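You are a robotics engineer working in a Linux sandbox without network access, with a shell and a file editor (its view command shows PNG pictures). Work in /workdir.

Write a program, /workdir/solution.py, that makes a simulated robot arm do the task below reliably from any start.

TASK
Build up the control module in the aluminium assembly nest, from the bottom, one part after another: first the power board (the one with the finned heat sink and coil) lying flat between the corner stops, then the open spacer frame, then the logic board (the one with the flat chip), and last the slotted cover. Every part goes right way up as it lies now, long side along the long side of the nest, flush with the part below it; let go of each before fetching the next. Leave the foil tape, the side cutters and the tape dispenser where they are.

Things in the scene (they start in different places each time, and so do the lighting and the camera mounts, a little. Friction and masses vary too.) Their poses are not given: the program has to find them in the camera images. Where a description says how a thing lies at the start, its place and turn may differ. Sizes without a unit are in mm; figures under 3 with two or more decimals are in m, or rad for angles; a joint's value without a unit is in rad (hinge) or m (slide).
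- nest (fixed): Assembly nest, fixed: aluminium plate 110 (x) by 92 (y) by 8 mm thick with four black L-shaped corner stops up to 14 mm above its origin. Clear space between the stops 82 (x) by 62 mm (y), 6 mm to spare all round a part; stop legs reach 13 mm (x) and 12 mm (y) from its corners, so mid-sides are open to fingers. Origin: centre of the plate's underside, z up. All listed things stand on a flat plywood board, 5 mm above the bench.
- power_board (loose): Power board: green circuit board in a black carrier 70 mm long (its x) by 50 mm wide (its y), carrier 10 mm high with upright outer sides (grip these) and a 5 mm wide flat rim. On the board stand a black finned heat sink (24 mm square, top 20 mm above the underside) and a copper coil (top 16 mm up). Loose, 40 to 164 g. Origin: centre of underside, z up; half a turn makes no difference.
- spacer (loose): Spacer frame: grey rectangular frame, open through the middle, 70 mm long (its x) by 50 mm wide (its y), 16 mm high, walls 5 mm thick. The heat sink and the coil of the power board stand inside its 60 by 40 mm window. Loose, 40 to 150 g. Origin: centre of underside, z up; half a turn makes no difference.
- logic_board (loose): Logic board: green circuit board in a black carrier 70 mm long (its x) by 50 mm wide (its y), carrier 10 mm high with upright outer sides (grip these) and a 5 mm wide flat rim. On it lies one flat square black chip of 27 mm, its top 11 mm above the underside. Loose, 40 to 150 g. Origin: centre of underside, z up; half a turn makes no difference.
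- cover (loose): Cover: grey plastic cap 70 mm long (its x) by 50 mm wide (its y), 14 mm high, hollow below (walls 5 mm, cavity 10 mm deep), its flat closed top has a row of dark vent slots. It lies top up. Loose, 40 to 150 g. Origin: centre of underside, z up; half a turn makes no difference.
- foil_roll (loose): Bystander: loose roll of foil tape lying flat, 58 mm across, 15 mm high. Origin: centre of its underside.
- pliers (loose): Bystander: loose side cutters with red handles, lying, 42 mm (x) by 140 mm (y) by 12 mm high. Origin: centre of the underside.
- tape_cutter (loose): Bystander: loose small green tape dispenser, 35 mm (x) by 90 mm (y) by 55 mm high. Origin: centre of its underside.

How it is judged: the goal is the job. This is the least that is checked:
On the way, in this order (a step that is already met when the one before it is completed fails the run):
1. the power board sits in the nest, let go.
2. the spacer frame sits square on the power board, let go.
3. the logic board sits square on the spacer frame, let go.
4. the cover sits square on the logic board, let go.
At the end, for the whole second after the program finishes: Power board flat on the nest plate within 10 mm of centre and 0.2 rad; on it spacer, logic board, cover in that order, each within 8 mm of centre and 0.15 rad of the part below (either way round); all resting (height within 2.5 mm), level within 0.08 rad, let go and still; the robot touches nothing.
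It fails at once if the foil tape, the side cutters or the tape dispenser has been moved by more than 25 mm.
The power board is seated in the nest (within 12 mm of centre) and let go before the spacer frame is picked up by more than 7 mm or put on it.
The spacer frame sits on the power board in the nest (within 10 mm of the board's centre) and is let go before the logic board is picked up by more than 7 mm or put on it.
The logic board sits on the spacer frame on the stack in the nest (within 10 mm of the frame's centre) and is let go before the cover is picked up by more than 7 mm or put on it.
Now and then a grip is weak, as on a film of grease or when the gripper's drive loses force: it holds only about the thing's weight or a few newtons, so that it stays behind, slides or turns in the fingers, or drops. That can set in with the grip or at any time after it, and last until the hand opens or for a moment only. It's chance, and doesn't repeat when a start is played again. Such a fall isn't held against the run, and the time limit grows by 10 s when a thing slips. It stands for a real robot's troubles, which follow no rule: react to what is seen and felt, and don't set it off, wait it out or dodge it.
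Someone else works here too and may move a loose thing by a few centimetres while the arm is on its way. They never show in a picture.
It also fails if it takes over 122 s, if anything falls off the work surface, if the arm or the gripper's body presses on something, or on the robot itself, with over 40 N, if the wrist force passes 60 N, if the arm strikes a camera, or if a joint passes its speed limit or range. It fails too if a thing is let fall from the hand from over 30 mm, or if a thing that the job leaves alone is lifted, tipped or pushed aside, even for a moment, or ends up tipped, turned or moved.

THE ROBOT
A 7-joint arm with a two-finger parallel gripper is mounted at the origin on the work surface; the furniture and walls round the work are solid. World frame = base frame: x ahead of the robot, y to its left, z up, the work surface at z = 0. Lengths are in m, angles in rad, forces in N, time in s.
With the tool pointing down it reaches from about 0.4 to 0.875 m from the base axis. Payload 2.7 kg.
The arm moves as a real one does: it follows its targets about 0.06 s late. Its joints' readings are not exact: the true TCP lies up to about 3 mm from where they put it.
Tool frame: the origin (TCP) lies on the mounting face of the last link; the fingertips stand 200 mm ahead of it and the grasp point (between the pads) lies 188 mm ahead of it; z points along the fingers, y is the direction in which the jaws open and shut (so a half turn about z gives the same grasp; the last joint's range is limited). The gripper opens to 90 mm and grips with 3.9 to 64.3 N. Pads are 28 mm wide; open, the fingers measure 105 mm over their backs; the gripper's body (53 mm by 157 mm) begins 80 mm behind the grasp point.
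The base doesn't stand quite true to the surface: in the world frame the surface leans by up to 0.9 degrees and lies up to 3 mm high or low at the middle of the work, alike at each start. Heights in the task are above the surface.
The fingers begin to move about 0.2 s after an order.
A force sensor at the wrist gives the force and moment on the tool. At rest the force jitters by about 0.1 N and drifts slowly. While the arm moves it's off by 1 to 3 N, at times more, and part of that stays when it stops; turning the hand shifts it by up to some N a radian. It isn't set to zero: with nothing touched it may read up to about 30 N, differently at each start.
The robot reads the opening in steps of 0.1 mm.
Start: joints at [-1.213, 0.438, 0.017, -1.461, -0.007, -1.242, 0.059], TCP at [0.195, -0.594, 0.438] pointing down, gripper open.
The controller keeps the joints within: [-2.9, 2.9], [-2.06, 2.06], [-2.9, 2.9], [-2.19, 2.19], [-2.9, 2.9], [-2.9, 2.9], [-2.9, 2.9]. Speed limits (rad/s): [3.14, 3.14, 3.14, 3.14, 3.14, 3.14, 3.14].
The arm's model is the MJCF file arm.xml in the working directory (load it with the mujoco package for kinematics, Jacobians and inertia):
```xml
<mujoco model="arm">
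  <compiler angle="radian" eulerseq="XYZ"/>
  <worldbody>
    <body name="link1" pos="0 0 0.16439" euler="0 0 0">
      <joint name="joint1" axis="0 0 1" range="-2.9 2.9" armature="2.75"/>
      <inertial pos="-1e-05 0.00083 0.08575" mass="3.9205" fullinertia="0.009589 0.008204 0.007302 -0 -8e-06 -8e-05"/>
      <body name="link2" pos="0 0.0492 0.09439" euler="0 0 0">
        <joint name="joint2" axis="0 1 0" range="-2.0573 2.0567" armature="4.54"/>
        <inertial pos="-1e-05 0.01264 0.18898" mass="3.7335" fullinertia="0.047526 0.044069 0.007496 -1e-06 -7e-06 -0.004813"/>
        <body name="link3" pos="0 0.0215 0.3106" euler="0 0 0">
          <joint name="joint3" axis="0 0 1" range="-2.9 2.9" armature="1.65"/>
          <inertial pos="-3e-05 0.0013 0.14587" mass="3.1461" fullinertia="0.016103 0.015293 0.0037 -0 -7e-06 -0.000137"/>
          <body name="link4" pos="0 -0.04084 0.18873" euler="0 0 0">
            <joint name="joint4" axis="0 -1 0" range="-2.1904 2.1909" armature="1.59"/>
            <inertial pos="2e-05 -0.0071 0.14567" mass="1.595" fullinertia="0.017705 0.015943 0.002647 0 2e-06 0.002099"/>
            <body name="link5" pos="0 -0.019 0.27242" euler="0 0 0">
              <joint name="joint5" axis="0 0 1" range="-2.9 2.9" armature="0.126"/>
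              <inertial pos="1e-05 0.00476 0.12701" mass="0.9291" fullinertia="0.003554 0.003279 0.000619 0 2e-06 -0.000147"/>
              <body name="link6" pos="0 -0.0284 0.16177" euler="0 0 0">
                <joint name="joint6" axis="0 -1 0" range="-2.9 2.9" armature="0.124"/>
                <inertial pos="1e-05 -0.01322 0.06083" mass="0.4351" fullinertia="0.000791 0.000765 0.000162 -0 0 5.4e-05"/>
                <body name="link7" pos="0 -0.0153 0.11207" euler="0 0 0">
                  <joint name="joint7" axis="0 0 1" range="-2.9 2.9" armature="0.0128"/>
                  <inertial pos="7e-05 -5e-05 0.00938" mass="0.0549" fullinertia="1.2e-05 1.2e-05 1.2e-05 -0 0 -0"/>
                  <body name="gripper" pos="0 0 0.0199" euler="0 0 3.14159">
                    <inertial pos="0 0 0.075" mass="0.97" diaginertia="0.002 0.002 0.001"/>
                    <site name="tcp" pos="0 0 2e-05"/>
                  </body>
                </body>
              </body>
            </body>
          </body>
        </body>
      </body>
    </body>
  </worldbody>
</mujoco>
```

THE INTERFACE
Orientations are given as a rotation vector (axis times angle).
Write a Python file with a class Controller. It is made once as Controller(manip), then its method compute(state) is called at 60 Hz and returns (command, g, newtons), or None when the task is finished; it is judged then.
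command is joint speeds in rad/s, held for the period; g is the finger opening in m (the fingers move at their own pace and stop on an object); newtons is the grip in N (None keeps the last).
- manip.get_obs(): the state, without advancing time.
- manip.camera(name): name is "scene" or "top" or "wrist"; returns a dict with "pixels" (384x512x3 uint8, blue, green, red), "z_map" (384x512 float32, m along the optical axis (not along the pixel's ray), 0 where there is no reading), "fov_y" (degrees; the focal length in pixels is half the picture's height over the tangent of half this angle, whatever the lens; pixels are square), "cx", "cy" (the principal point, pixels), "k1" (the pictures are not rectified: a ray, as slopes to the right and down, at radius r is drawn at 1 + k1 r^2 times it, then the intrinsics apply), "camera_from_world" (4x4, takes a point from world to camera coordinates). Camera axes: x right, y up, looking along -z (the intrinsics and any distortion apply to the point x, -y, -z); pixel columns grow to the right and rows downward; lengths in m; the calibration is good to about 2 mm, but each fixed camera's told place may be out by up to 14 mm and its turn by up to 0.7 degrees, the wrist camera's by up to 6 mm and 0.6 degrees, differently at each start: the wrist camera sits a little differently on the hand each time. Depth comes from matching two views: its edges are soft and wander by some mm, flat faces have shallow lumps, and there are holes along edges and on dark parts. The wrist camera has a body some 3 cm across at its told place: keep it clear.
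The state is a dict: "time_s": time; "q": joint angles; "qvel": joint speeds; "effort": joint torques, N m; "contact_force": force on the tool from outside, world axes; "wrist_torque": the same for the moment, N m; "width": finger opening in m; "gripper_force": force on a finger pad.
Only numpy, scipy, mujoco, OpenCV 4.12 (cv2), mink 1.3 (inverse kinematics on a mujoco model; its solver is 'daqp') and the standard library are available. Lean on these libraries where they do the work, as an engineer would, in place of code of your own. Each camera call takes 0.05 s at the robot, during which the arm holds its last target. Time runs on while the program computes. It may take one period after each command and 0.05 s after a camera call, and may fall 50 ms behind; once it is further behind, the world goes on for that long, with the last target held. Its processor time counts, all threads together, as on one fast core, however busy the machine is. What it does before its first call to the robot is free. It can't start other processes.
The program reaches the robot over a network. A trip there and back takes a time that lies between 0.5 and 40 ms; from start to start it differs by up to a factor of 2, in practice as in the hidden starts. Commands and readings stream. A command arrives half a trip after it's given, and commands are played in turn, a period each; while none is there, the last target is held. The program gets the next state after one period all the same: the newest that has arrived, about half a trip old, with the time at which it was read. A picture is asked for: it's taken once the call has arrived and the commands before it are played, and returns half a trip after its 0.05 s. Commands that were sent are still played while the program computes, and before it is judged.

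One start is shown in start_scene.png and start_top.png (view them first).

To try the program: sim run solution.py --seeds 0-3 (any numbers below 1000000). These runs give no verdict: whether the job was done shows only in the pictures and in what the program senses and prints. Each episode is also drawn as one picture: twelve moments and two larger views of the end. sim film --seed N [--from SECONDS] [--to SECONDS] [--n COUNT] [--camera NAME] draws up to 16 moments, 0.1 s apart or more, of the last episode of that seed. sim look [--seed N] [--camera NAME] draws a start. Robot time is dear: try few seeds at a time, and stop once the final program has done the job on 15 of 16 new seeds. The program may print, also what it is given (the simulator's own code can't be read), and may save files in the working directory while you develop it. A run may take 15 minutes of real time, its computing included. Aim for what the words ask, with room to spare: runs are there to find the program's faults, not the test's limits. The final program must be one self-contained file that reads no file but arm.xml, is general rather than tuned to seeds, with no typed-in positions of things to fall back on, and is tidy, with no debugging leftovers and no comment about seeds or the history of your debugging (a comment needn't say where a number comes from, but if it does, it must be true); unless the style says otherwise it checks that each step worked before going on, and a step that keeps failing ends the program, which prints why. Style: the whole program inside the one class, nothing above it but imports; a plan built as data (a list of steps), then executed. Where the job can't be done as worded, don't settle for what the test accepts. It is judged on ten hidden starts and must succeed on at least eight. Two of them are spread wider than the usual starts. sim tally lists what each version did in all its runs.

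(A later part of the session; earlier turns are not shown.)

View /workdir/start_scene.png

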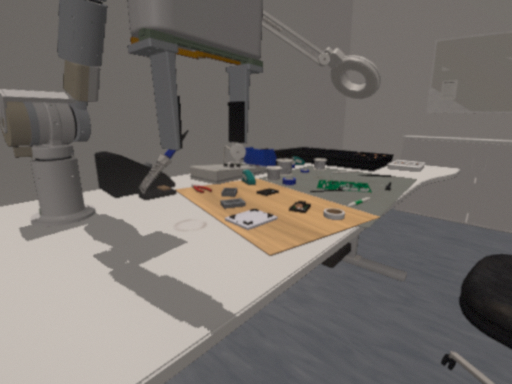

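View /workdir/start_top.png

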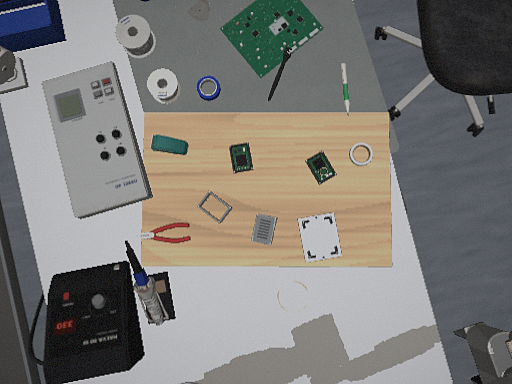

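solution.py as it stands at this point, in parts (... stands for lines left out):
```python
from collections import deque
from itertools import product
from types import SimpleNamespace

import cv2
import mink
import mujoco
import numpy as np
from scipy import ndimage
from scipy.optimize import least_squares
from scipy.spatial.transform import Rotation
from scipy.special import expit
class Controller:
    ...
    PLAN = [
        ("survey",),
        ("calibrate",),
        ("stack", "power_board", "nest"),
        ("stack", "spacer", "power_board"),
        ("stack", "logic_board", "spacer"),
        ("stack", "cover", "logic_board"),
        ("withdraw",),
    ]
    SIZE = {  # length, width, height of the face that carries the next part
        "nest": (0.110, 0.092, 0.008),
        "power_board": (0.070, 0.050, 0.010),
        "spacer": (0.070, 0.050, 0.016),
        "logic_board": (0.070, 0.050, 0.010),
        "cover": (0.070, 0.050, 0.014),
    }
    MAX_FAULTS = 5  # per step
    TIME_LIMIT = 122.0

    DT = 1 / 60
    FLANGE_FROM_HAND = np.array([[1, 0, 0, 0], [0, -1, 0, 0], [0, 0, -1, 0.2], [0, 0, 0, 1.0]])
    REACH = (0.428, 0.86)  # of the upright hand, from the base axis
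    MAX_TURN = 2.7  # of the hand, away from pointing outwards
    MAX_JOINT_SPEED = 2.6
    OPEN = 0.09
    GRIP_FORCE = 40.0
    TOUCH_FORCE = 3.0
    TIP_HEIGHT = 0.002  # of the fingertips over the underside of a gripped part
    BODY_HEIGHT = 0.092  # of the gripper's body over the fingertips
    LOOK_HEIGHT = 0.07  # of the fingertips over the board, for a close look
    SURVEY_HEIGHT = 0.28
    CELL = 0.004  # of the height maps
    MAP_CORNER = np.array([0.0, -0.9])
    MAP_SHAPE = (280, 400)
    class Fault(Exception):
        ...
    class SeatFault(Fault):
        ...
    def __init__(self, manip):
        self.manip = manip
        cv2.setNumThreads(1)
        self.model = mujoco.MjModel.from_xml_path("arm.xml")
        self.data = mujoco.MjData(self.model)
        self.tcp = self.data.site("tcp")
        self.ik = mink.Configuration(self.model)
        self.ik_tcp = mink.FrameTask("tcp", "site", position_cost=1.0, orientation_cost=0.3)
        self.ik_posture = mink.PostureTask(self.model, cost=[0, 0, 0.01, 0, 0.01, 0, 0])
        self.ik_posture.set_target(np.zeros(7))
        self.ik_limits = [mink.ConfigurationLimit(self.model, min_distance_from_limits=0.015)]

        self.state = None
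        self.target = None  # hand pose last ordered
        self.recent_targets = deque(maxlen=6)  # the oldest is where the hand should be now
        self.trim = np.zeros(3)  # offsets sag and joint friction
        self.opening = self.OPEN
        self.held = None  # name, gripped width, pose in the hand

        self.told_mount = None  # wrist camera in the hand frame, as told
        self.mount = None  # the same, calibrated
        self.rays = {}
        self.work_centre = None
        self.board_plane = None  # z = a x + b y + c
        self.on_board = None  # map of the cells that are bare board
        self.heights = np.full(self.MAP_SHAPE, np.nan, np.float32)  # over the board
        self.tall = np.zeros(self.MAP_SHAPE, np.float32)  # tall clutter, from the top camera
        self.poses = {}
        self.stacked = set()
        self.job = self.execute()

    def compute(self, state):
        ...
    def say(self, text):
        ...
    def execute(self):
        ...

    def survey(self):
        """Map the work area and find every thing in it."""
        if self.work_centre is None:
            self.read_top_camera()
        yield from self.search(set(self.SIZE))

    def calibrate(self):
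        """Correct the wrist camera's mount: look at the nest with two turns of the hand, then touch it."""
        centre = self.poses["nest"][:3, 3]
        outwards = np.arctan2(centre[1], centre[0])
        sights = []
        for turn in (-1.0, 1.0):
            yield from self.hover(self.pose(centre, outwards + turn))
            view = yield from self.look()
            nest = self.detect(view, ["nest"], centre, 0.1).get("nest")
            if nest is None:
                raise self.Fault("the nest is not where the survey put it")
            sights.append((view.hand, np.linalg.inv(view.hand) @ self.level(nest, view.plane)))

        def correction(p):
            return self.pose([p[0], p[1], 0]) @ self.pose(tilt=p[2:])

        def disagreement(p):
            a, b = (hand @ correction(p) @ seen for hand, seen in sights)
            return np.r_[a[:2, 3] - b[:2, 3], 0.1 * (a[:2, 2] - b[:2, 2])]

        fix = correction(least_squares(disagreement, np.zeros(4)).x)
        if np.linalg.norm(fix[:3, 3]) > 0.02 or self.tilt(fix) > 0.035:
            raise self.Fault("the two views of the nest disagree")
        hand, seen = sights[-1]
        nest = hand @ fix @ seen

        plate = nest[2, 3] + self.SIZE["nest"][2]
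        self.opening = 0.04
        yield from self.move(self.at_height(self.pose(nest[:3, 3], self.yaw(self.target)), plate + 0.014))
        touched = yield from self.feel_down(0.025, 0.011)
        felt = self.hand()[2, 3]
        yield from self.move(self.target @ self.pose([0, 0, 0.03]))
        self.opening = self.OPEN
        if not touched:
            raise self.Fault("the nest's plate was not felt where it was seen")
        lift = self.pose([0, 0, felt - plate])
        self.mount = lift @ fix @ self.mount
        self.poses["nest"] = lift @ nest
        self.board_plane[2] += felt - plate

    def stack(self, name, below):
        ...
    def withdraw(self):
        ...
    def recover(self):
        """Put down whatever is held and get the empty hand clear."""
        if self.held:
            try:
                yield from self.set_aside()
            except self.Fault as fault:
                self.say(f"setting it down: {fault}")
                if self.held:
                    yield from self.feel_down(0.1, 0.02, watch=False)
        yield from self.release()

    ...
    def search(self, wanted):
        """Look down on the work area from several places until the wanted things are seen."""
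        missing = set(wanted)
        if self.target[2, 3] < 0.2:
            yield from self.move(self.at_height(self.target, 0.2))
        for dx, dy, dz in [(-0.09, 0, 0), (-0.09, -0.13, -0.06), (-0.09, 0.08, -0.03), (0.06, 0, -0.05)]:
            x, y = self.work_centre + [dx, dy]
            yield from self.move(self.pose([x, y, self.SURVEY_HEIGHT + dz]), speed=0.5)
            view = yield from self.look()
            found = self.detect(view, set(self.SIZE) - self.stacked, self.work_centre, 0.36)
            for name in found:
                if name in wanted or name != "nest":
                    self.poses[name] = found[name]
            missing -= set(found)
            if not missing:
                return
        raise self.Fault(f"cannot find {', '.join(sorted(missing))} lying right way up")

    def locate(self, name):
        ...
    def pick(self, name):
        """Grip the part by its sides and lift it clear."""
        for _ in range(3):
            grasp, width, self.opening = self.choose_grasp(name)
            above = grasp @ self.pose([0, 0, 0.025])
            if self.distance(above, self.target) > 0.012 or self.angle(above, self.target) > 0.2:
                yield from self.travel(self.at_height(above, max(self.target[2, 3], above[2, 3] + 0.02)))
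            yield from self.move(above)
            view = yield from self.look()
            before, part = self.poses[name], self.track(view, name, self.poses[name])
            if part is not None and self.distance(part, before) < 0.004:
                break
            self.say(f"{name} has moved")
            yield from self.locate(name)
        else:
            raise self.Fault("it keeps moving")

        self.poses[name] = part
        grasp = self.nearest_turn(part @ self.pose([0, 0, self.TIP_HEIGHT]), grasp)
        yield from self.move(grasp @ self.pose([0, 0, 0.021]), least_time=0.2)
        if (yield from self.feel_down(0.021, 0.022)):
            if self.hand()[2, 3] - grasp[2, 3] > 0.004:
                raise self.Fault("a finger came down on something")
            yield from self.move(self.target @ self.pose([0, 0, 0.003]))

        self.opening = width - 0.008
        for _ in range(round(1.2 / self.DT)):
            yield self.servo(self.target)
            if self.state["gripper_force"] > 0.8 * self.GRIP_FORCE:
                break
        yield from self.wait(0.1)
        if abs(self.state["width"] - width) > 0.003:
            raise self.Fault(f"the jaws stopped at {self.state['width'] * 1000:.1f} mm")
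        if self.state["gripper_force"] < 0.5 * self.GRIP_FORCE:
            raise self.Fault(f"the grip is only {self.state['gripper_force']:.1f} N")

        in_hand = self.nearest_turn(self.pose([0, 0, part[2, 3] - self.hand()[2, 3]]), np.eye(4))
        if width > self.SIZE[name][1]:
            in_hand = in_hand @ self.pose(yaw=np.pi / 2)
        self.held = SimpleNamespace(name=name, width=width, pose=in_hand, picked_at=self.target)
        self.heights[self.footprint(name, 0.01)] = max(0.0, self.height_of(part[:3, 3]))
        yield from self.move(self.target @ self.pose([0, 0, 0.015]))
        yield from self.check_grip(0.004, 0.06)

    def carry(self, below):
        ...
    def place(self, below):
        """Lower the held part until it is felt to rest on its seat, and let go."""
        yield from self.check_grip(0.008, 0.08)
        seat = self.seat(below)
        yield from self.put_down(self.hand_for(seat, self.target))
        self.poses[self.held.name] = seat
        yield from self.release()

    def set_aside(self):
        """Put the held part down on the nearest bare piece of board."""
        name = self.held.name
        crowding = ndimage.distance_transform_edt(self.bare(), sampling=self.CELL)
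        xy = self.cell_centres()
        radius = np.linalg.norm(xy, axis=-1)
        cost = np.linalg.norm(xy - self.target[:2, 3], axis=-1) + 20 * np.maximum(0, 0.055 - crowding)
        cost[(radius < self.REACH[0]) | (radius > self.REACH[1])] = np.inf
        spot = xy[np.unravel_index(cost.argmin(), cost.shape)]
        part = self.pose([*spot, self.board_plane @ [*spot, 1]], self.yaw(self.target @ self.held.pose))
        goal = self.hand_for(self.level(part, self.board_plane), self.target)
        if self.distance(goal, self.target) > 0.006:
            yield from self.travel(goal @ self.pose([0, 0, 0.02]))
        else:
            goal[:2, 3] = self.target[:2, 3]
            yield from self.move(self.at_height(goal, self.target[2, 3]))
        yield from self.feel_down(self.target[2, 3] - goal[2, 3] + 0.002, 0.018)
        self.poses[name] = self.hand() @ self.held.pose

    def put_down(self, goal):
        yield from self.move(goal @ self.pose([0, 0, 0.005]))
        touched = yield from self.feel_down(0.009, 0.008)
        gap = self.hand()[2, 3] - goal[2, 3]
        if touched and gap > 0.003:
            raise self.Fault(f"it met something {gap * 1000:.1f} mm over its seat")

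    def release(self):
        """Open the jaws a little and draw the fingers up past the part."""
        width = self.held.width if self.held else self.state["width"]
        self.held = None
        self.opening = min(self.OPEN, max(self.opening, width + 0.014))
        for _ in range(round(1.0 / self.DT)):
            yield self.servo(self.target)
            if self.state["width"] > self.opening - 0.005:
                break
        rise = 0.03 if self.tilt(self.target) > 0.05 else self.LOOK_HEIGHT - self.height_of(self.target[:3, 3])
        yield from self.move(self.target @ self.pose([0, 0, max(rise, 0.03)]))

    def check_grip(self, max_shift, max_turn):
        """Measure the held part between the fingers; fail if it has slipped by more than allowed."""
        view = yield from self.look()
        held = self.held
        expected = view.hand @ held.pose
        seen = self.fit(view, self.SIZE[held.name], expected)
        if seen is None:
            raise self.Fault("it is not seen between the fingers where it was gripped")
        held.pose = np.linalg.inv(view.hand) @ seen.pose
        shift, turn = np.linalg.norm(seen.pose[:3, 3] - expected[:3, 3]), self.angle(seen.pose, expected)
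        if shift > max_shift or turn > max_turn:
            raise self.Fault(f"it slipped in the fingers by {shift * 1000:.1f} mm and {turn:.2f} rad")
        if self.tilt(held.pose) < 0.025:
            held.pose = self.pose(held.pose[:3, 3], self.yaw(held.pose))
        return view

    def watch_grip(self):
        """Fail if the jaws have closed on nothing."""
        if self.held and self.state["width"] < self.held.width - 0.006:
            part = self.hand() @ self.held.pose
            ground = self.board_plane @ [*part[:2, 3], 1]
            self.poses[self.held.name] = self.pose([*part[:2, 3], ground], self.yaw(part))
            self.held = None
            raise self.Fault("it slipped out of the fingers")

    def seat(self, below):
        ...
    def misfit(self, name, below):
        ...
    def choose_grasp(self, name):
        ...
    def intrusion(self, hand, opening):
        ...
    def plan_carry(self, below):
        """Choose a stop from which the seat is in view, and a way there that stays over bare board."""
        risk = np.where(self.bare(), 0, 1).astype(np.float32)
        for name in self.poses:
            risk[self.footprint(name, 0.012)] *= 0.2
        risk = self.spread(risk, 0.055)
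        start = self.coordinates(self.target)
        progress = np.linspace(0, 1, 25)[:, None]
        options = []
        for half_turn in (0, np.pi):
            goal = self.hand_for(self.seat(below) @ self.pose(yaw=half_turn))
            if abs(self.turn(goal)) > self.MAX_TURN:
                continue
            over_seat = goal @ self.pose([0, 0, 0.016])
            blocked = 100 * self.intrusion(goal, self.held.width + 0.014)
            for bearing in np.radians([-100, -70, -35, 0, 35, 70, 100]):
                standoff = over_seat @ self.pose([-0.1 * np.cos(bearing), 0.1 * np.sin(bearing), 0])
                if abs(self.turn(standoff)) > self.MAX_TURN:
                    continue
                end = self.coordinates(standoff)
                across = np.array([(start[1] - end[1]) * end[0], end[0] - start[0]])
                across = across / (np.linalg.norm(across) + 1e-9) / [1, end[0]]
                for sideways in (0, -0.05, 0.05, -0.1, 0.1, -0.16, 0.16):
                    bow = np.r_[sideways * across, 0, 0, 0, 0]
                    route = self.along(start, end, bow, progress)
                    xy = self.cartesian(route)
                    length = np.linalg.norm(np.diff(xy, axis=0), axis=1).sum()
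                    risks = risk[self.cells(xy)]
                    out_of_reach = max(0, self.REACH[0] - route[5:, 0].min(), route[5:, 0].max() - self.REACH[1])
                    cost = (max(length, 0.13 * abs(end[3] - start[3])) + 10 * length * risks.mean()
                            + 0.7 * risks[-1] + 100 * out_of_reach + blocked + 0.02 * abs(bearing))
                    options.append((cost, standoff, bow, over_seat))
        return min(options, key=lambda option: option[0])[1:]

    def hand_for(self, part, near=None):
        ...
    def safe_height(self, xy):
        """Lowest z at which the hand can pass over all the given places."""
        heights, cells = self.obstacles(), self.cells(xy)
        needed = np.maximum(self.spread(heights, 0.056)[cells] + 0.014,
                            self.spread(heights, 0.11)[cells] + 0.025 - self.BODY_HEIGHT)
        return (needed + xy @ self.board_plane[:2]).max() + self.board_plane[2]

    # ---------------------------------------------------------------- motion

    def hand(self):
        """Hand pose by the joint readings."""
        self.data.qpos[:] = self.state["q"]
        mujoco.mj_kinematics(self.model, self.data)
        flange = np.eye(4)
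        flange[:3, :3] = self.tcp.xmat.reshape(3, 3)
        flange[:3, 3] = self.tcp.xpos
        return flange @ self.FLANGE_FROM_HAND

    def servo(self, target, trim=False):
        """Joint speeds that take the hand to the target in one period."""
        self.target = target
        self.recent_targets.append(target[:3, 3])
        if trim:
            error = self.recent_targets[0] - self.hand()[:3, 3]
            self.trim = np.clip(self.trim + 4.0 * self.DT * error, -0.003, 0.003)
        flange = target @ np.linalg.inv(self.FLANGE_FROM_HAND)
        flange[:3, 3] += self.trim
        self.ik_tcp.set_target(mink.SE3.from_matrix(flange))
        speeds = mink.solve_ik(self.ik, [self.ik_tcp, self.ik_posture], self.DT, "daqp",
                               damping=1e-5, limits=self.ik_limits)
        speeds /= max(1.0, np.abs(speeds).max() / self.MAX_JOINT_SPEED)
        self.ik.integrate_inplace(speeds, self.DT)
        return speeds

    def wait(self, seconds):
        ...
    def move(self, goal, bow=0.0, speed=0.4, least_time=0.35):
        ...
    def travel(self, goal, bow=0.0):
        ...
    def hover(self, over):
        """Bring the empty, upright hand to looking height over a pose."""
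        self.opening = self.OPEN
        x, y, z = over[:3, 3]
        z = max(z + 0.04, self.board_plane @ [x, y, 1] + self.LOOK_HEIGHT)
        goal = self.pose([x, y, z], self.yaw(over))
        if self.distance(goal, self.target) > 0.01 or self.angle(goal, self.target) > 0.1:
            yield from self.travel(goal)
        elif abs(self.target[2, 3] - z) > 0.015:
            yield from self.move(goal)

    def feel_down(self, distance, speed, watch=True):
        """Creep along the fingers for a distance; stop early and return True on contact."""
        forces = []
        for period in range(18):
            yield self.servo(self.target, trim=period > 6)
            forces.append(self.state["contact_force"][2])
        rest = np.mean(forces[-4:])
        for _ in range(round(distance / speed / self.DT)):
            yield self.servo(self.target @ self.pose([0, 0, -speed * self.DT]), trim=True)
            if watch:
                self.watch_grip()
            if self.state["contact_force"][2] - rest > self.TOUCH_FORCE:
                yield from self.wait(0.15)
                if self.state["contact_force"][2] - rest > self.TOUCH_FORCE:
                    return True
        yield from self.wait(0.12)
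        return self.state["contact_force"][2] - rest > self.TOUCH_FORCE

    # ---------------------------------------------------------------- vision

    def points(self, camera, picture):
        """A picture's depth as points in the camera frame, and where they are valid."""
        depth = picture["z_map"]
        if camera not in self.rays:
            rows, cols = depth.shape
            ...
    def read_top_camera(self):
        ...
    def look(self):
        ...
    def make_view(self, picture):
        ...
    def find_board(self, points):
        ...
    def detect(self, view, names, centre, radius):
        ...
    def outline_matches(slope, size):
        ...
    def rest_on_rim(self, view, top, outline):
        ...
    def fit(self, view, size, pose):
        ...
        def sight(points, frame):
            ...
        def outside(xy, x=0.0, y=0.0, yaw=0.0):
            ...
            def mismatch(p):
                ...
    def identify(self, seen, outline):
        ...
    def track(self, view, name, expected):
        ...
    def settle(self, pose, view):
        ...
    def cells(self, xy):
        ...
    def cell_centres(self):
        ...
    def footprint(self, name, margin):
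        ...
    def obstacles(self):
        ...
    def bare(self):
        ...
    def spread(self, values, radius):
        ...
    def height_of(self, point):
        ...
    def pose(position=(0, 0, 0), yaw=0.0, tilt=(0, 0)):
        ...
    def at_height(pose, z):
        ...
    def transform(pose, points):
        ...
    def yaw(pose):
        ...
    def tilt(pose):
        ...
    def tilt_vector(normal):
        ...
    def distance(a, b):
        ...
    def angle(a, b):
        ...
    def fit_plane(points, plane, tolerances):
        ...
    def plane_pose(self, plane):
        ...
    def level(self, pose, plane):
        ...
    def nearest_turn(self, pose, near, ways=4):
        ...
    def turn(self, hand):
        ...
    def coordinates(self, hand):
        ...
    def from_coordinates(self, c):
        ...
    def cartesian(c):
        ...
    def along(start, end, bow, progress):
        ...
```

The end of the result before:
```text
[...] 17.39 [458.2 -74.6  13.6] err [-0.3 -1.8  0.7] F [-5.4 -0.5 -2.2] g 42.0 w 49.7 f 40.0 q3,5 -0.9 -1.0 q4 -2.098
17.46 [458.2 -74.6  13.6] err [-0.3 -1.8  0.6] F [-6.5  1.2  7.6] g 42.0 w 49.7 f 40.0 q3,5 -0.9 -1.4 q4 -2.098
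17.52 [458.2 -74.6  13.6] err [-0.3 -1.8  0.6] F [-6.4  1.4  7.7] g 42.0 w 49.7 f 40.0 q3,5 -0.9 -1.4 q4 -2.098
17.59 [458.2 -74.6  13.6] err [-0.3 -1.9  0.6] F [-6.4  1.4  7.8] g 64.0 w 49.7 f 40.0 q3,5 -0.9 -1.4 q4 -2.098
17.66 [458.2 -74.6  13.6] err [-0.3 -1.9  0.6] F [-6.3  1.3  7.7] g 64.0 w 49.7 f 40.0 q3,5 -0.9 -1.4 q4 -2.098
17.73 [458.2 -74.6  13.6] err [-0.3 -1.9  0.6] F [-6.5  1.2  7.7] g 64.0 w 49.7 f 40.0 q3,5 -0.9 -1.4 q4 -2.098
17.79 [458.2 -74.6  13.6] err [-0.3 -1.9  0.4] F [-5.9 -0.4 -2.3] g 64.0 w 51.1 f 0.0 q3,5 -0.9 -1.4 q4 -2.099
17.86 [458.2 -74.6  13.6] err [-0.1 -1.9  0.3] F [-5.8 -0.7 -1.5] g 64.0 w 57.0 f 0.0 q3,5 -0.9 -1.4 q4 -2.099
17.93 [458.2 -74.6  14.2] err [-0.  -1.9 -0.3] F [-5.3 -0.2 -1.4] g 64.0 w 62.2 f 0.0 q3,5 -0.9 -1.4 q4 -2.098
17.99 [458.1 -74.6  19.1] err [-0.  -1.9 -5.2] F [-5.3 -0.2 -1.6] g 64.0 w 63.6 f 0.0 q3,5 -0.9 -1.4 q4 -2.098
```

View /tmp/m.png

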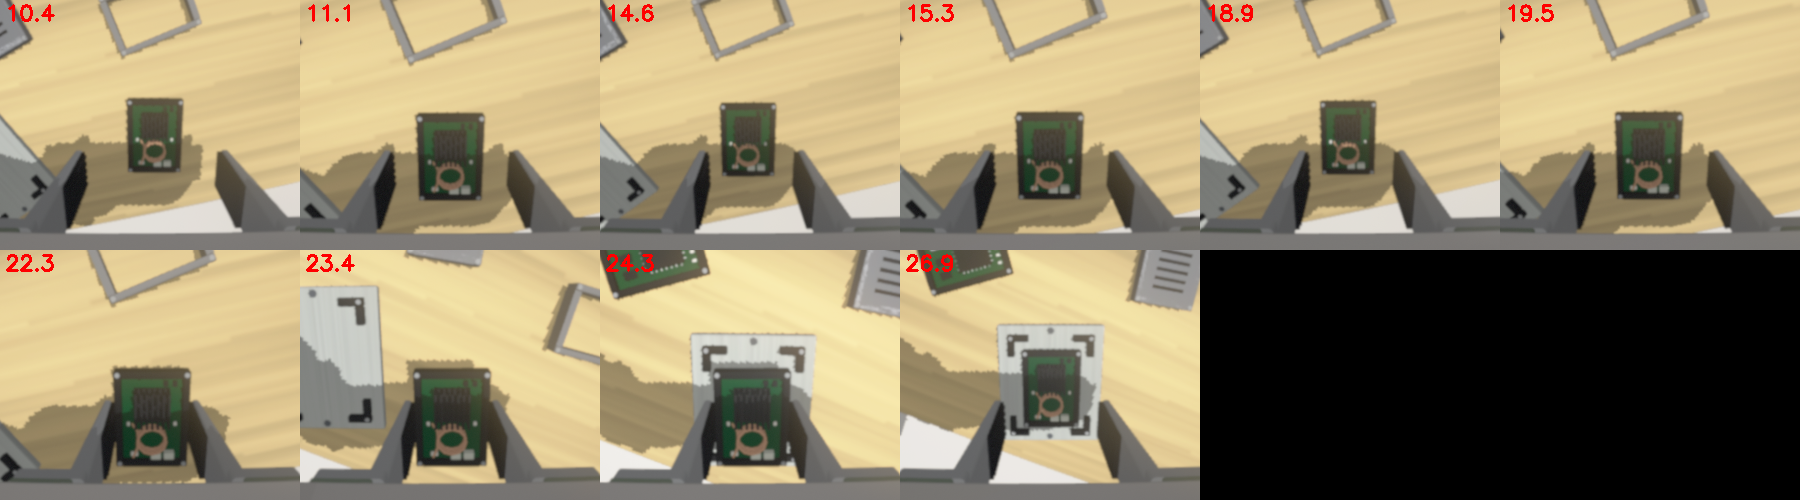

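```bash
cd /workdir; cat > dev/w2.py <<'E'

Base=Controller
class Controller(Base):
    amp=0;per=8;k=0;d=np.zeros(7);use=False;amp_now=0
    def servo(s,t,trim=False):
        v=super().servo(t,trim and s.use); s.k+=1
        d=np.ones(7)*s.amp_now*np.sin(2*np.pi*s.k/s.per); v=v+(d-s.d)*60; s.d=d; return v
    def execute(s):
        s.ik.update(s.state['q']); s.target=s.hand()
        yield from s.move(s.pose([.55,-.2,.15]))
        for amp,per in [(0,8),(.001,8),(.002,8),(.001,4),(.001,14)]:
            rng=np.random.default_rng(1);E=[];F=[]; s.per=per
            for i in range(7):
                p=s.target[:3,3];a=rng.uniform(0,6.28);c=np.array([.56,-.2])+rng.uniform(-.09,.09,2)
                yield from s.move(s.pose([*c,.15],rng.uniform(-.6,.2)),speed=.3)
                yield from s.wait(.2)
                yield from s.move(s.target@s.pose([0,0,-.012]))
                for j in range(24):
                    s.amp_now=amp*min(1,(23-j)/12); yield s.servo(s.target)
                yield from s.wait(.1)
                e0=(s.hand()-s.target)[:3,3]*1000;f=[]
                for j in range(36):
                    yield s.servo(s.target@s.pose([0,0,-.008/60])); f.append(s.state['contact_force'][2])
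                E.append(np.r_[e0,(s.hand()-s.target)[:3,3]*1000]);F.append(np.ptp(f))
            print(amp,per,np.round(F,1));print(np.round(E,1).T)
E
cat solution.py dev/w2.py > dev/t2.py; sim run dev/t2.py --seeds 4
```

```text
seed 4: ran (86.02 s)
  peaks (forces smoothed over 0.04 s; joint_speed as a share of its limit): {'wrist_N': 1.71, 'joint_speed': 0.61}
  printed:
    0 8 [1.1 0.9 0.7 1.1 1.1 1.  1. ]
    [[ 0.5  0.5  0.7  0.7  0.5  0.3  0.7]
     [-0.4 -0.2 -0.7 -0.2 -0.9 -0.7 -0.1]
     [ 1.2  0.9  1.   1.1  1.2  1.   1.3]
     [ 0.4  0.5  0.7  0.6  0.2  0.3  0.8]
     [-0.4 -0.3  0.  -0.1 -0.8 -0.7  0.8]
     [ 1.3  1.2  1.1  1.3  1.3  1.2  1.2]]
    0.001 8 [0.9 0.9 0.9 1.1 1.  0.8 0.9]
    [[ 1.4  0.8  0.5  0.4  0.7  0.5  0.9]
     [ 1.1  0.  -0.7 -0.8 -0.6  0.3  0. ]
     [ 1.1  0.9  0.9  1.2  1.1  0.8  1.2]
     [ 0.5  0.6  0.5  0.3  0.4  0.7  0.7]
     [-0.   0.1 -0.7 -0.8 -0.5  0.2  0.2]
     [ 1.3  1.2  1.1  1.3  1.2  1.2  1.3]]
    0.002 8 [0.9 0.8 0.9 1.1 0.7 1.4 1. ]
    [[ 0.1  0.7  0.3  0.3  0.4  0.6  0.8]
     [-1.2  0.2 -1.1 -1.3 -1.1  0.3  0.4]
     [ 0.6  0.8  0.9  0.9  1.   1.   0.7]
     [ 0.2  0.7  0.3  0.1  0.2  0.9  0.8]
     [-1.2  0.1 -1.1 -1.2 -1.   0.1  0.5]
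     [ 1.9  1.3  1.2  1.4  1.3  1.4  1.5]]
    0.001 4 [1.4 0.8 0.7 1.3 1.  1.2 0.8]
    [[ 0.6  0.5  0.8  0.7  0.3  0.7  0.8]
     [-0.4 -0.1 -0.5 -0.4 -1.1  0.5 -0.3]
     [ 1.3  0.9  1.   1.4  1.1  0.8  1.3]
     [ 0.4  0.6  0.5  0.5  0.5  0.5  0.5]
     [-0.3 -0.2 -0.4 -0.3 -0.2 -0.4 -0.2]
     [ 1.3  1.2  1.1  1.3  1.2  1.2  1.3]]
    0.001 14 [0.7 0.7 1.2 0.9 0.7 0.6 0.9]
    [[ 0.5  1.   0.6  0.5  0.5  0.6  0.9]
     [-0.5 -0.2 -0.6 -0.6 -0.5 -0.2  0.2]
     [ 1.   1.1  1.1  1.1  1.4  0.8  0.9]
     [ 0.3  0.5  0.4  0.3  0.4  0.7  0.7]
     [-0.5 -0.1 -0.5 -0.6 -0.5 -0.2  0.3]
     [ 1.3  1.2  1.1  1.3  1.2  1.3  1.2]]
seed 4 drawn, picture: /workdir/pics/film_11_4.png
1 run
```

```bash
cd /workdir; python - <<'E'
s=open('solution.py').read()
def rep(a,b,n=1):
    global s
    assert s.count(a)==n,(a,s.count(a))
    s=s.replace(a,b)
def between(a,b,new):
    global s
    i=s.index(a); j=s.index(b,i); s=s[:i]+new+s[j:]
rep('''    MAX_FAULTS = 5  # per step
    TIME_LIMIT = 122.0
''','''    MAX_FAULTS = 7  # per step
''')
rep('''    FLANGE_FROM_HAND = np.array([[1, 0, 0, 0], [0, -1, 0, 0], [0, 0, -1, 0.2], [0, 0, 0, 1.0]])
''','')
between('        self.model = mujoco','        self.ik_limits','''        spec = mujoco.MjSpec.from_file("arm.xml")
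        spec.body("gripper").add_site(name="hand", pos=[0, 0, 0.2], quat=[0, 1, 0, 0])
        self.model = spec.compile()
        self.data = mujoco.MjData(self.model)
        self.hand_site = self.data.site("hand")
        self.ik = mink.Configuration(self.model)
        self.ik_hand = mink.FrameTask("hand", "site", position_cost=1.0, orientation_cost=0.1)
        self.ik_posture = mink.PostureTask(self.model, cost=[0, 0, 0.01, 0, 0, 0, 0], gain=0.1)
        self.ik_posture.set_target(np.zeros(7))
''')
rep('''        self.recent_targets = deque(maxlen=6)  # the oldest is where the hand should be now
        self.trim = np.zeros(3)  # offsets sag and joint friction
''','''        self.sag = np.zeros(2)  # steady error of the hand's position, outwards and up
''')
rep("from collections import deque\n","")
between('    def hand(self):','        speeds /= max','''    def hand(self):
        """Hand pose by the joint readings."""
        self.data.qpos[:] = self.state["q"]
        mujoco.mj_kinematics(self.model, self.data)
        hand = np.eye(4)
        hand[:3, :3], hand[:3, 3] = self.hand_site.xmat.reshape(3, 3), self.hand_site.xpos
        return hand

    def servo(self, target):
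        """Joint speeds that take the hand to the target in one period."""
        self.target = target
        aim = target.copy()
        aim[:2, 3] *= 1 - self.sag[0] / np.linalg.norm(aim[:2, 3])
        aim[2, 3] -= self.sag[1]
        self.ik_hand.set_target(mink.SE3.from_matrix(aim))
        speeds = mink.solve_ik(self.ik, [self.ik_hand, self.ik_posture], self.DT, "daqp",
                               damping=1e-6, limits=self.ik_limits)
''')
between('    def feel_down','    # ---------------------------------------------------------------- vision','''    def feel_down(self, distance, speed):
        """Creep along the fingers for a distance; stop early and return True on contact.

        A steady upright descent with an empty hand also serves to measure the arm's sag.
        """
        forces, errors = [], []
        for _ in range(14):
            yield self.servo(self.target)
            forces.append(self.state["contact_force"][2])
        limit = np.mean(forces[-4:]) + self.TOUCH_FORCE
        for _ in range(round(distance / speed / self.DT)):
            yield self.servo(self.target @ self.pose([0, 0, -speed * self.DT]))
            self.watch_grip()
            error = self.coordinates(self.hand()) - self.coordinates(self.target)
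            errors.append([error[0], error[2] - speed * self.LAG])
            if self.state["contact_force"][2] > limit:
                yield from self.wait(0.15)
                if self.state["contact_force"][2] > limit:
                    break
        else:
            yield from self.wait(0.12)
        if len(errors) > 40 and not self.held and self.tilt(self.target) < 0.04:
            self.measured_sag = np.clip(self.sag + np.median(errors[25:], axis=0), -0.003, 0.003)
        return self.state["contact_force"][2] > limit

''')
rep('''        self.opening = self.OPEN
        self.held = None''','''        self.measured_sag = self.sag  # taken over at the start of the next long move
        self.opening = self.OPEN
        self.held = None''')
rep('''    DT = 1 / 60
''','''    DT = 1 / 60
    LAG = 0.085  # from an order to the reading that shows it
''')
rep('''        self.opening = self.OPEN
        x, y, z = over[:3, 3]
        z = max(z + 0.04, self.board_plane @ [x, y, 1] + self.LOOK_HEIGHT)
        goal = self.pose([x, y, z], self.yaw(over))
''','''        self.opening = self.OPEN
        self.sag = self.measured_sag
        x, y, z = over[:3, 3]
        goal = self.pose([x, y, max(z + 0.04, self.board_plane @ [x, y, 1] + self.LOOK_HEIGHT)], self.yaw(over))
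        goal[2, 3] += self.intrusion(goal, self.OPEN)
''')
rep("abs(self.target[2, 3] - z) > 0.015","abs(self.target[2, 3] - goal[2, 3]) > 0.015")
rep("# taken over at the start of the next long move","# taken over when the empty hand next sets off")
rep('''        self.opening = 0.04
        yield from self.move(self.at_height(self.pose(nest[:3, 3], self.yaw(self.target)), plate + 0.014))
''','''        self.opening = 0.04
        probes = [self.pose([*nest[:2, 3], plate + 0.014], outwards + turn) for turn in (1.0, 0.3, -0.4, -1.1)]
        yield from self.travel(min(probes, key=lambda probe: self.intrusion(probe, self.opening)))
''')
rep('''                self.say(f"setting it down: {fault}")
                if self.held:
                    yield from self.feel_down(0.1, 0.02, watch=False)
''','''                self.say(f"setting it down: {fault}")
''')
rep('''            found = self.detect(view, set(self.SIZE) - self.stacked, self.work_centre, 0.36)
            for name in found:
                if name in wanted or name != "nest":
                    self.poses[name] = found[name]
''','''            found = self.detect(view, wanted | (set(self.SIZE) - self.stacked - {"nest"}), self.work_centre, 0.36)
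            self.poses.update(found)
''')
between('''        if self.state["gripper_force"] < 0.5 * self.GRIP_FORCE:''','    def set_aside','''        self.check_force()

        # The jaws centre the part and square it; its place along the pads and its pitch remain.
        hand = self.hand()
        before = np.linalg.inv(hand) @ part
        in_hand = self.pose(before[:3, 3] * [1, 0, 1], np.pi / 2 * round(self.yaw(before) / (np.pi / 2)),
                            self.tilt_vector(before[:3, 2]) * [0, 1])
        self.held = SimpleNamespace(name=name, width=width, pose=in_hand)
        self.heights[self.footprint(name, 0.006)] = max(0.0, self.height_of(part[:3, 3]))
        lifted = self.target @ self.pose([0, 0, 0.024])
        yield from self.move(self.pose(lifted[:3, 3], self.yaw(lifted)), least_time=0.45)
        yield from self.check_grip(0.004, 0.07)
        self.check_force()

    def carry(self, below):
        """Bring the held part to just over its seat, checking the seat on the way."""
        standoff, bow, over_seat = self.plan_carry(below)
        yield from self.travel(standoff, bow)
        view = yield from self.check_grip(0.003, 0.06)
        self.check_force()
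        if below != "nest":
            seat = self.fit(view, self.SIZE[below], self.poses[below])
            if seat is None or np.linalg.norm((seat.pose - self.poses[below])[:3, 3]) > 0.004:
                raise self.SeatFault(f"the {below} is no longer where it was put")
        yield from self.travel(over_seat)

    def place(self, below):
        """Lower the held part until it is felt to rest on its seat, and let go."""
        yield from self.check_grip(0.008, 0.08)
        seat = self.seat(below)
        goal = self.hand_for(seat, self.target)
        yield from self.move(goal @ self.pose([0, 0, 0.006]))
        touched = yield from self.feel_down(0.010, 0.008)
        gap = self.hand()[2, 3] - goal[2, 3]
        if touched and gap > 0.003:
            raise self.Fault(f"it met something {gap * 1000:.1f} mm over its seat")
        self.poses[self.held.name] = seat
        yield from self.release()

''')
rep("yield from self.travel(goal @ self.pose([0, 0, 0.02]))","yield from self.travel(goal @ self.pose([0, 0, 0.025]))")
between('    def put_down','    def release','')
rep('''        width = self.held.width if self.held else self.state["width"]
        self.held = None
        self.opening = min(self.OPEN, max(self.opening, width + 0.014))
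''','''        self.held = None
        if self.opening < self.state["width"] - 0.001 or self.opening < 0.05:
            self.opening = min(self.OPEN, max(self.state["width"], 0.05) + 0.014)
''')
rep('''        seen = self.fit(view, self.SIZE[held.name], expected)
        if seen is None:
            raise self.Fault("it is not seen between the fingers where it was gripped")
        held.pose = np.linalg.inv(view.hand) @ seen.pose
        shift, turn = np.linalg.norm(seen.pose[:3, 3] - expected[:3, 3]), self.angle(seen.pose, expected)
''','''        seen = self.fit(view, self.SIZE[held.name], expected)
        part = seen.pose if seen else self.detect(view, [held.name], expected[:3, 3], 0.09).get(held.name)
        if part is None:
            raise self.Fault("it is not seen between the fingers")
        part = self.nearest_turn(part, expected, 2)
        held.pose = np.linalg.inv(view.hand) @ part
        shift, turn = np.linalg.norm(part[:3, 3] - expected[:3, 3]), self.angle(part, expected)
''')
rep('''    def watch_grip(self):''','''    def check_force(self):
        if self.state["gripper_force"] < 0.5 * self.GRIP_FORCE:
            raise self.Fault(f"the grip is only {self.state['gripper_force']:.1f} N")

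    def watch_grip(self):''')
rep('''            over_seat = goal @ self.pose([0, 0, 0.016])
''','''            over_seat = self.at_height(goal, max(goal[2, 3] + 0.016, self.safe_height(goal[None, :2, 3])))
''')
rep('''        heights, cells = self.obstacles(), self.cells(xy)
        needed = np.maximum(self.spread(heights, 0.056)[cells] + 0.014,
''','''        heights, cells = self.obstacles(), self.cells(xy)
        hanging = 0.035 * np.sin(self.tilt(self.held.pose)) - self.held.pose[2, 3] if self.held else 0.0
        needed = np.maximum(self.spread(heights, 0.056)[cells] + 0.012 + max(hanging, 0.002),
''')
open('solution.py','w').write(s)

w=open('dev/wrap.py').read()
i=w.index("    def put_down");j=w.index("    def calibrate")
w=w[:i]+'''    def feel_down(s,*a):
        r=yield from super().feel_down(*a)
        if s.held: s.say('  down %s touch %s sag %s'%(((s.hand()-s.target)[:3,3]*1000).round(1),r,(s.sag*1000).round(1)))
        return r
    def choose_grasp(s,n):
        r=super().choose_grasp(n)
        if s.tilt(r[0])>.04 or r[1]>.06 or r[2]<.07 or s.intrusion(r[0],r[2])>0: s.say('  grasp tilt %.2f w %.3f open %.3f intr %.4f h %.4f'%(s.tilt(r[0]),r[1],r[2],s.intrusion(r[0],r[2]),s.height_of(r[0][:3,3])))
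        return r
'''+w[j:]
open('dev/wrap.py','w').write(w)
E
cat > dev/drop.py <<'E'

Base2=Controller
class Controller(Base2):
    until=0;done=set();where=None
    def compute(s,st):
        r=super().compute(st)
        if r is None: return r
        if s.where is None:
            rng=np.random.default_rng(int(abs(st['contact_force'][0])*1e4)); s.where={n:rng.uniform(.02,.075) for n in s.SIZE}; s.done=set(rng.permutation(list(s.SIZE)[1:])[:1])
        if s.held and s.held.name not in s.done and 'nest' in s.poses and s.distance(s.target,s.poses['nest'])<s.where[s.held.name]+.045 and s.leg:
            s.done.add(s.held.name); s.until=st['time_s']+.25; s.say('  INJECT drop %s %.3f'%(s.held.name,s.where[s.held.name]))
        return (r[0],r[1]+.016,r[2]) if st['time_s']<s.until else r
    leg=False
    def travel(s,goal,bow=0.0):
        s.leg=bool(s.held) and s.distance(goal,s.poses['nest'])<.01
        yield from super().travel(goal,bow); s.leg=False
E
cat solution.py dev/wrap.py dev/drop.py > dev/dbg2.py; time sim run dev/dbg2.py --seeds 6-8 | grep -v 'hand \['
```

```text
seed 6: ran (63.73 s, 2.21 s of it while the program computed)
  peaks (forces smoothed over 0.04 s; joint_speed as a share of its limit): {'wrist_N': 1.73, 'joint_speed': 0.69}
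  printed:
    [  2.1 s] survey: done
    [ 10.2 s] calibrate: the nest's plate was not felt where it was seen
    [ 18.7 s] calibrate: the nest's plate was not felt where it was seen
    [ 27.3 s] calibrate: the nest's plate was not felt where it was seen
    [ 35.8 s] calibrate: the nest's plate was not felt where it was seen
    [ 44.3 s] calibrate: the nest's plate was not felt where it was seen
    [ 52.8 s] calibrate: the nest's plate was not felt where it was seen
    [ 61.3 s] calibrate: the nest's plate was not felt where it was seen
    [ 62.3 s] giving up: 'calibrate' failed 7 times, last because the nest's plate was not felt where it was seen
seed 7: ran (84.48 s, 4.51 s of it while the program computed)
  peaks (forces smoothed over 0.04 s; joint_speed as a share of its limit): {'wrist_N': 20.55, 'joint_speed': 0.69}
  printed:
    [  2.1 s] survey: done
    [ 10.0 s]   cal [-0.6 -0.4 -0.7] 0.0070 tag 2173439
    [ 10.0 s] calibrate: done
    [ 18.3 s]   down [0.3 0.4 0.8] touch True sag [0.8 0.4]
    [ 19.4 s]   fit power_board [-0.6 -0.2 -0.4] yaw 0.011
    [ 19.4 s] stack power_board: done
    [ 19.4 s]   grasp tilt 0.00 w 0.050 open 0.078 intr 0.0011 h 0.0032
    [ 25.7 s]   INJECT drop spacer 0.054
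    [ 26.5 s] stack spacer: it slipped out of the fingers
    [ 27.2 s]   grasp tilt 0.00 w 0.050 open 0.078 intr 0.0066 h 0.0020
    [ 27.4 s]   grasp tilt 0.29 w 0.050 open 0.078 intr 0.0000 h 0.0100
    [ 28.6 s]   grasp tilt 0.30 w 0.050 open 0.066 intr 0.0000 h 0.0102
    [ 36.3 s]   down [-0.3 -0.7  1. ] touch True sag [0.8 0.2]
    [ 37.3 s]   fit spacer [0.1 1.3 0. ] yaw 0.006
    [ 37.3 s] stack spacer: done
    [ 43.9 s]   INJECT drop logic_board 0.047
    [ 44.6 s] stack logic_board: it slipped out of the fingers
    [ 45.4 s]   grasp tilt 0.00 w 0.050 open 0.078 intr 0.0063 h 0.0020
    [ 47.4 s]   grasp tilt 0.01 w 0.070 open 0.090 intr 0.0000 h 0.0019
    [ 49.5 s]   grasp tilt 0.01 w 0.070 open 0.090 intr 0.0000 h 0.0021
    [ 56.4 s]   down [0.2 0.3 0.9] touch True sag [0.8 0.2]
    [ 58.7 s]   fit logic_board [0.  0.4 0. ] yaw 0.008
    [ 58.7 s] stack logic_board: done
    [ 64.0 s]   INJECT drop cover 0.060
    [ 64.7 s] stack cover: it slipped out of the fingers
    [ 65.5 s]   grasp tilt 0.00 w 0.070 open 0.090 intr 0.0161 h 0.0020
    [ 69.9 s]   grasp tilt 0.01 w 0.070 open 0.090 intr 0.0000 h 0.0020
    [ 72.0 s]   grasp tilt 0.01 w 0.070 open 0.090 intr 0.0000 h 0.0028
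    [ 80.2 s]   down [-0.2 -0.1  1.4] touch True sag [ 0.9 -0.2]
    [ 82.5 s]   fit cover [-0.5  1.   0.2] yaw -0.004
    [ 82.5 s] stack cover: done
    [ 83.1 s] withdraw: done
seed 8: stopped at 122.01 s: out of time (122.01 s, 20.06 s of it while the program computed)
  peaks (forces smoothed over 0.04 s; joint_speed as a share of its limit): {'wrist_N': 12.12, 'joint_speed': 0.82}; upsets: ['power_board was moved 16 mm at 3.8 s']
  printed:
    [  2.1 s] survey: done
    [ 10.1 s]   cal [ 1.3 -1.6 -1.4] 0.0051 tag 2173439
    [ 10.1 s] calibrate: done
    [ 16.6 s]   INJECT drop power_board 0.064
    [ 17.3 s] stack power_board: it slipped out of the fingers
    [ 18.1 s]   grasp tilt 0.00 w 0.050 open 0.078 intr 0.0066 h 0.0020
    [ 20.3 s]   grasp tilt 0.26 w 0.050 open 0.078 intr 0.0000 h 0.0079
    [ 22.3 s]   grasp tilt 0.26 w 0.050 open 0.078 intr 0.0000 h 0.0097
    [ 29.4 s]   down [-0.3 -0.6  1.5] touch True sag [ 0.7 -0.1]
    [ 30.5 s]   fit power_board [-0.3 -1.3 -0.4] yaw 0.018
    [ 30.5 s] stack power_board: done
    [ 41.0 s]   down [-0.2 -0.3  1.5] touch True sag [ 0.7 -0.1]
    [ 42.0 s]   fit spacer [-0.2 -0.1  0. ] yaw 0.001
    [ 42.0 s] stack spacer: done
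    [ 50.7 s]   INJECT drop logic_board 0.054
    [ 51.4 s] stack logic_board: it slipped out of the fingers
    [ 52.2 s]   grasp tilt 0.00 w 0.050 open 0.078 intr 0.0068 h 0.0020
    [ 56.1 s]   grasp tilt 0.62 w 0.050 open 0.078 intr 0.0000 h 0.0192
    [ 57.8 s]   grasp tilt 0.60 w 0.050 open 0.078 intr 0.0000 h 0.0200
    [ 65.7 s]   down [0.4 0.8 1.1] touch True sag [0.7 0.1]
    [ 66.6 s]   fit logic_board [0.8 0.1 0. ] yaw 0.008
    [ 66.6 s] stack logic_board: done
    [ 72.7 s]   INJECT drop cover 0.041
    [ 73.4 s] stack cover: it slipped out of the fingers
    [ 74.1 s]   grasp tilt 0.00 w 0.050 open 0.078 intr 0.0068 h 0.0020
    [ 81.9 s] stack cover: cannot find cover lying right way up
    [ 82.9 s]   grasp tilt 0.00 w 0.050 open 0.078 intr 0.0065 h 0.0020
    [ 91.5 s] stack cover: cannot find cover lying right way up
    [ 92.6 s]   grasp tilt 0.00 w 0.050 open 0.078 intr 0.0069 h 0.0020
    [101.2 s] stack cover: cannot find cover lying right way up
    [102.2 s]   grasp tilt 0.00 w 0.050 open 0.078 intr 0.0071 h 0.0020
    [110.9 s] stack cover: cannot find cover lying right way up
    [111.9 s]   grasp tilt 0.00 w 0.050 open 0.078 intr 0.0063 h 0.0020
    [120.4 s] stack cover: cannot find cover lying right way up
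    [121.5 s]   grasp tilt 0.00 w 0.050 open 0.078 intr 0.0065 h 0.0020
seed 6 drawn, picture: /workdir/pics/film_14_6.png
seed 7 drawn, picture: /workdir/pics/film_14_7.png
seed 8 drawn, picture: /workdir/pics/film_14_8.png
3 run

real	2m2.289s
user	0m0.027s
sys	0m0.008s
```

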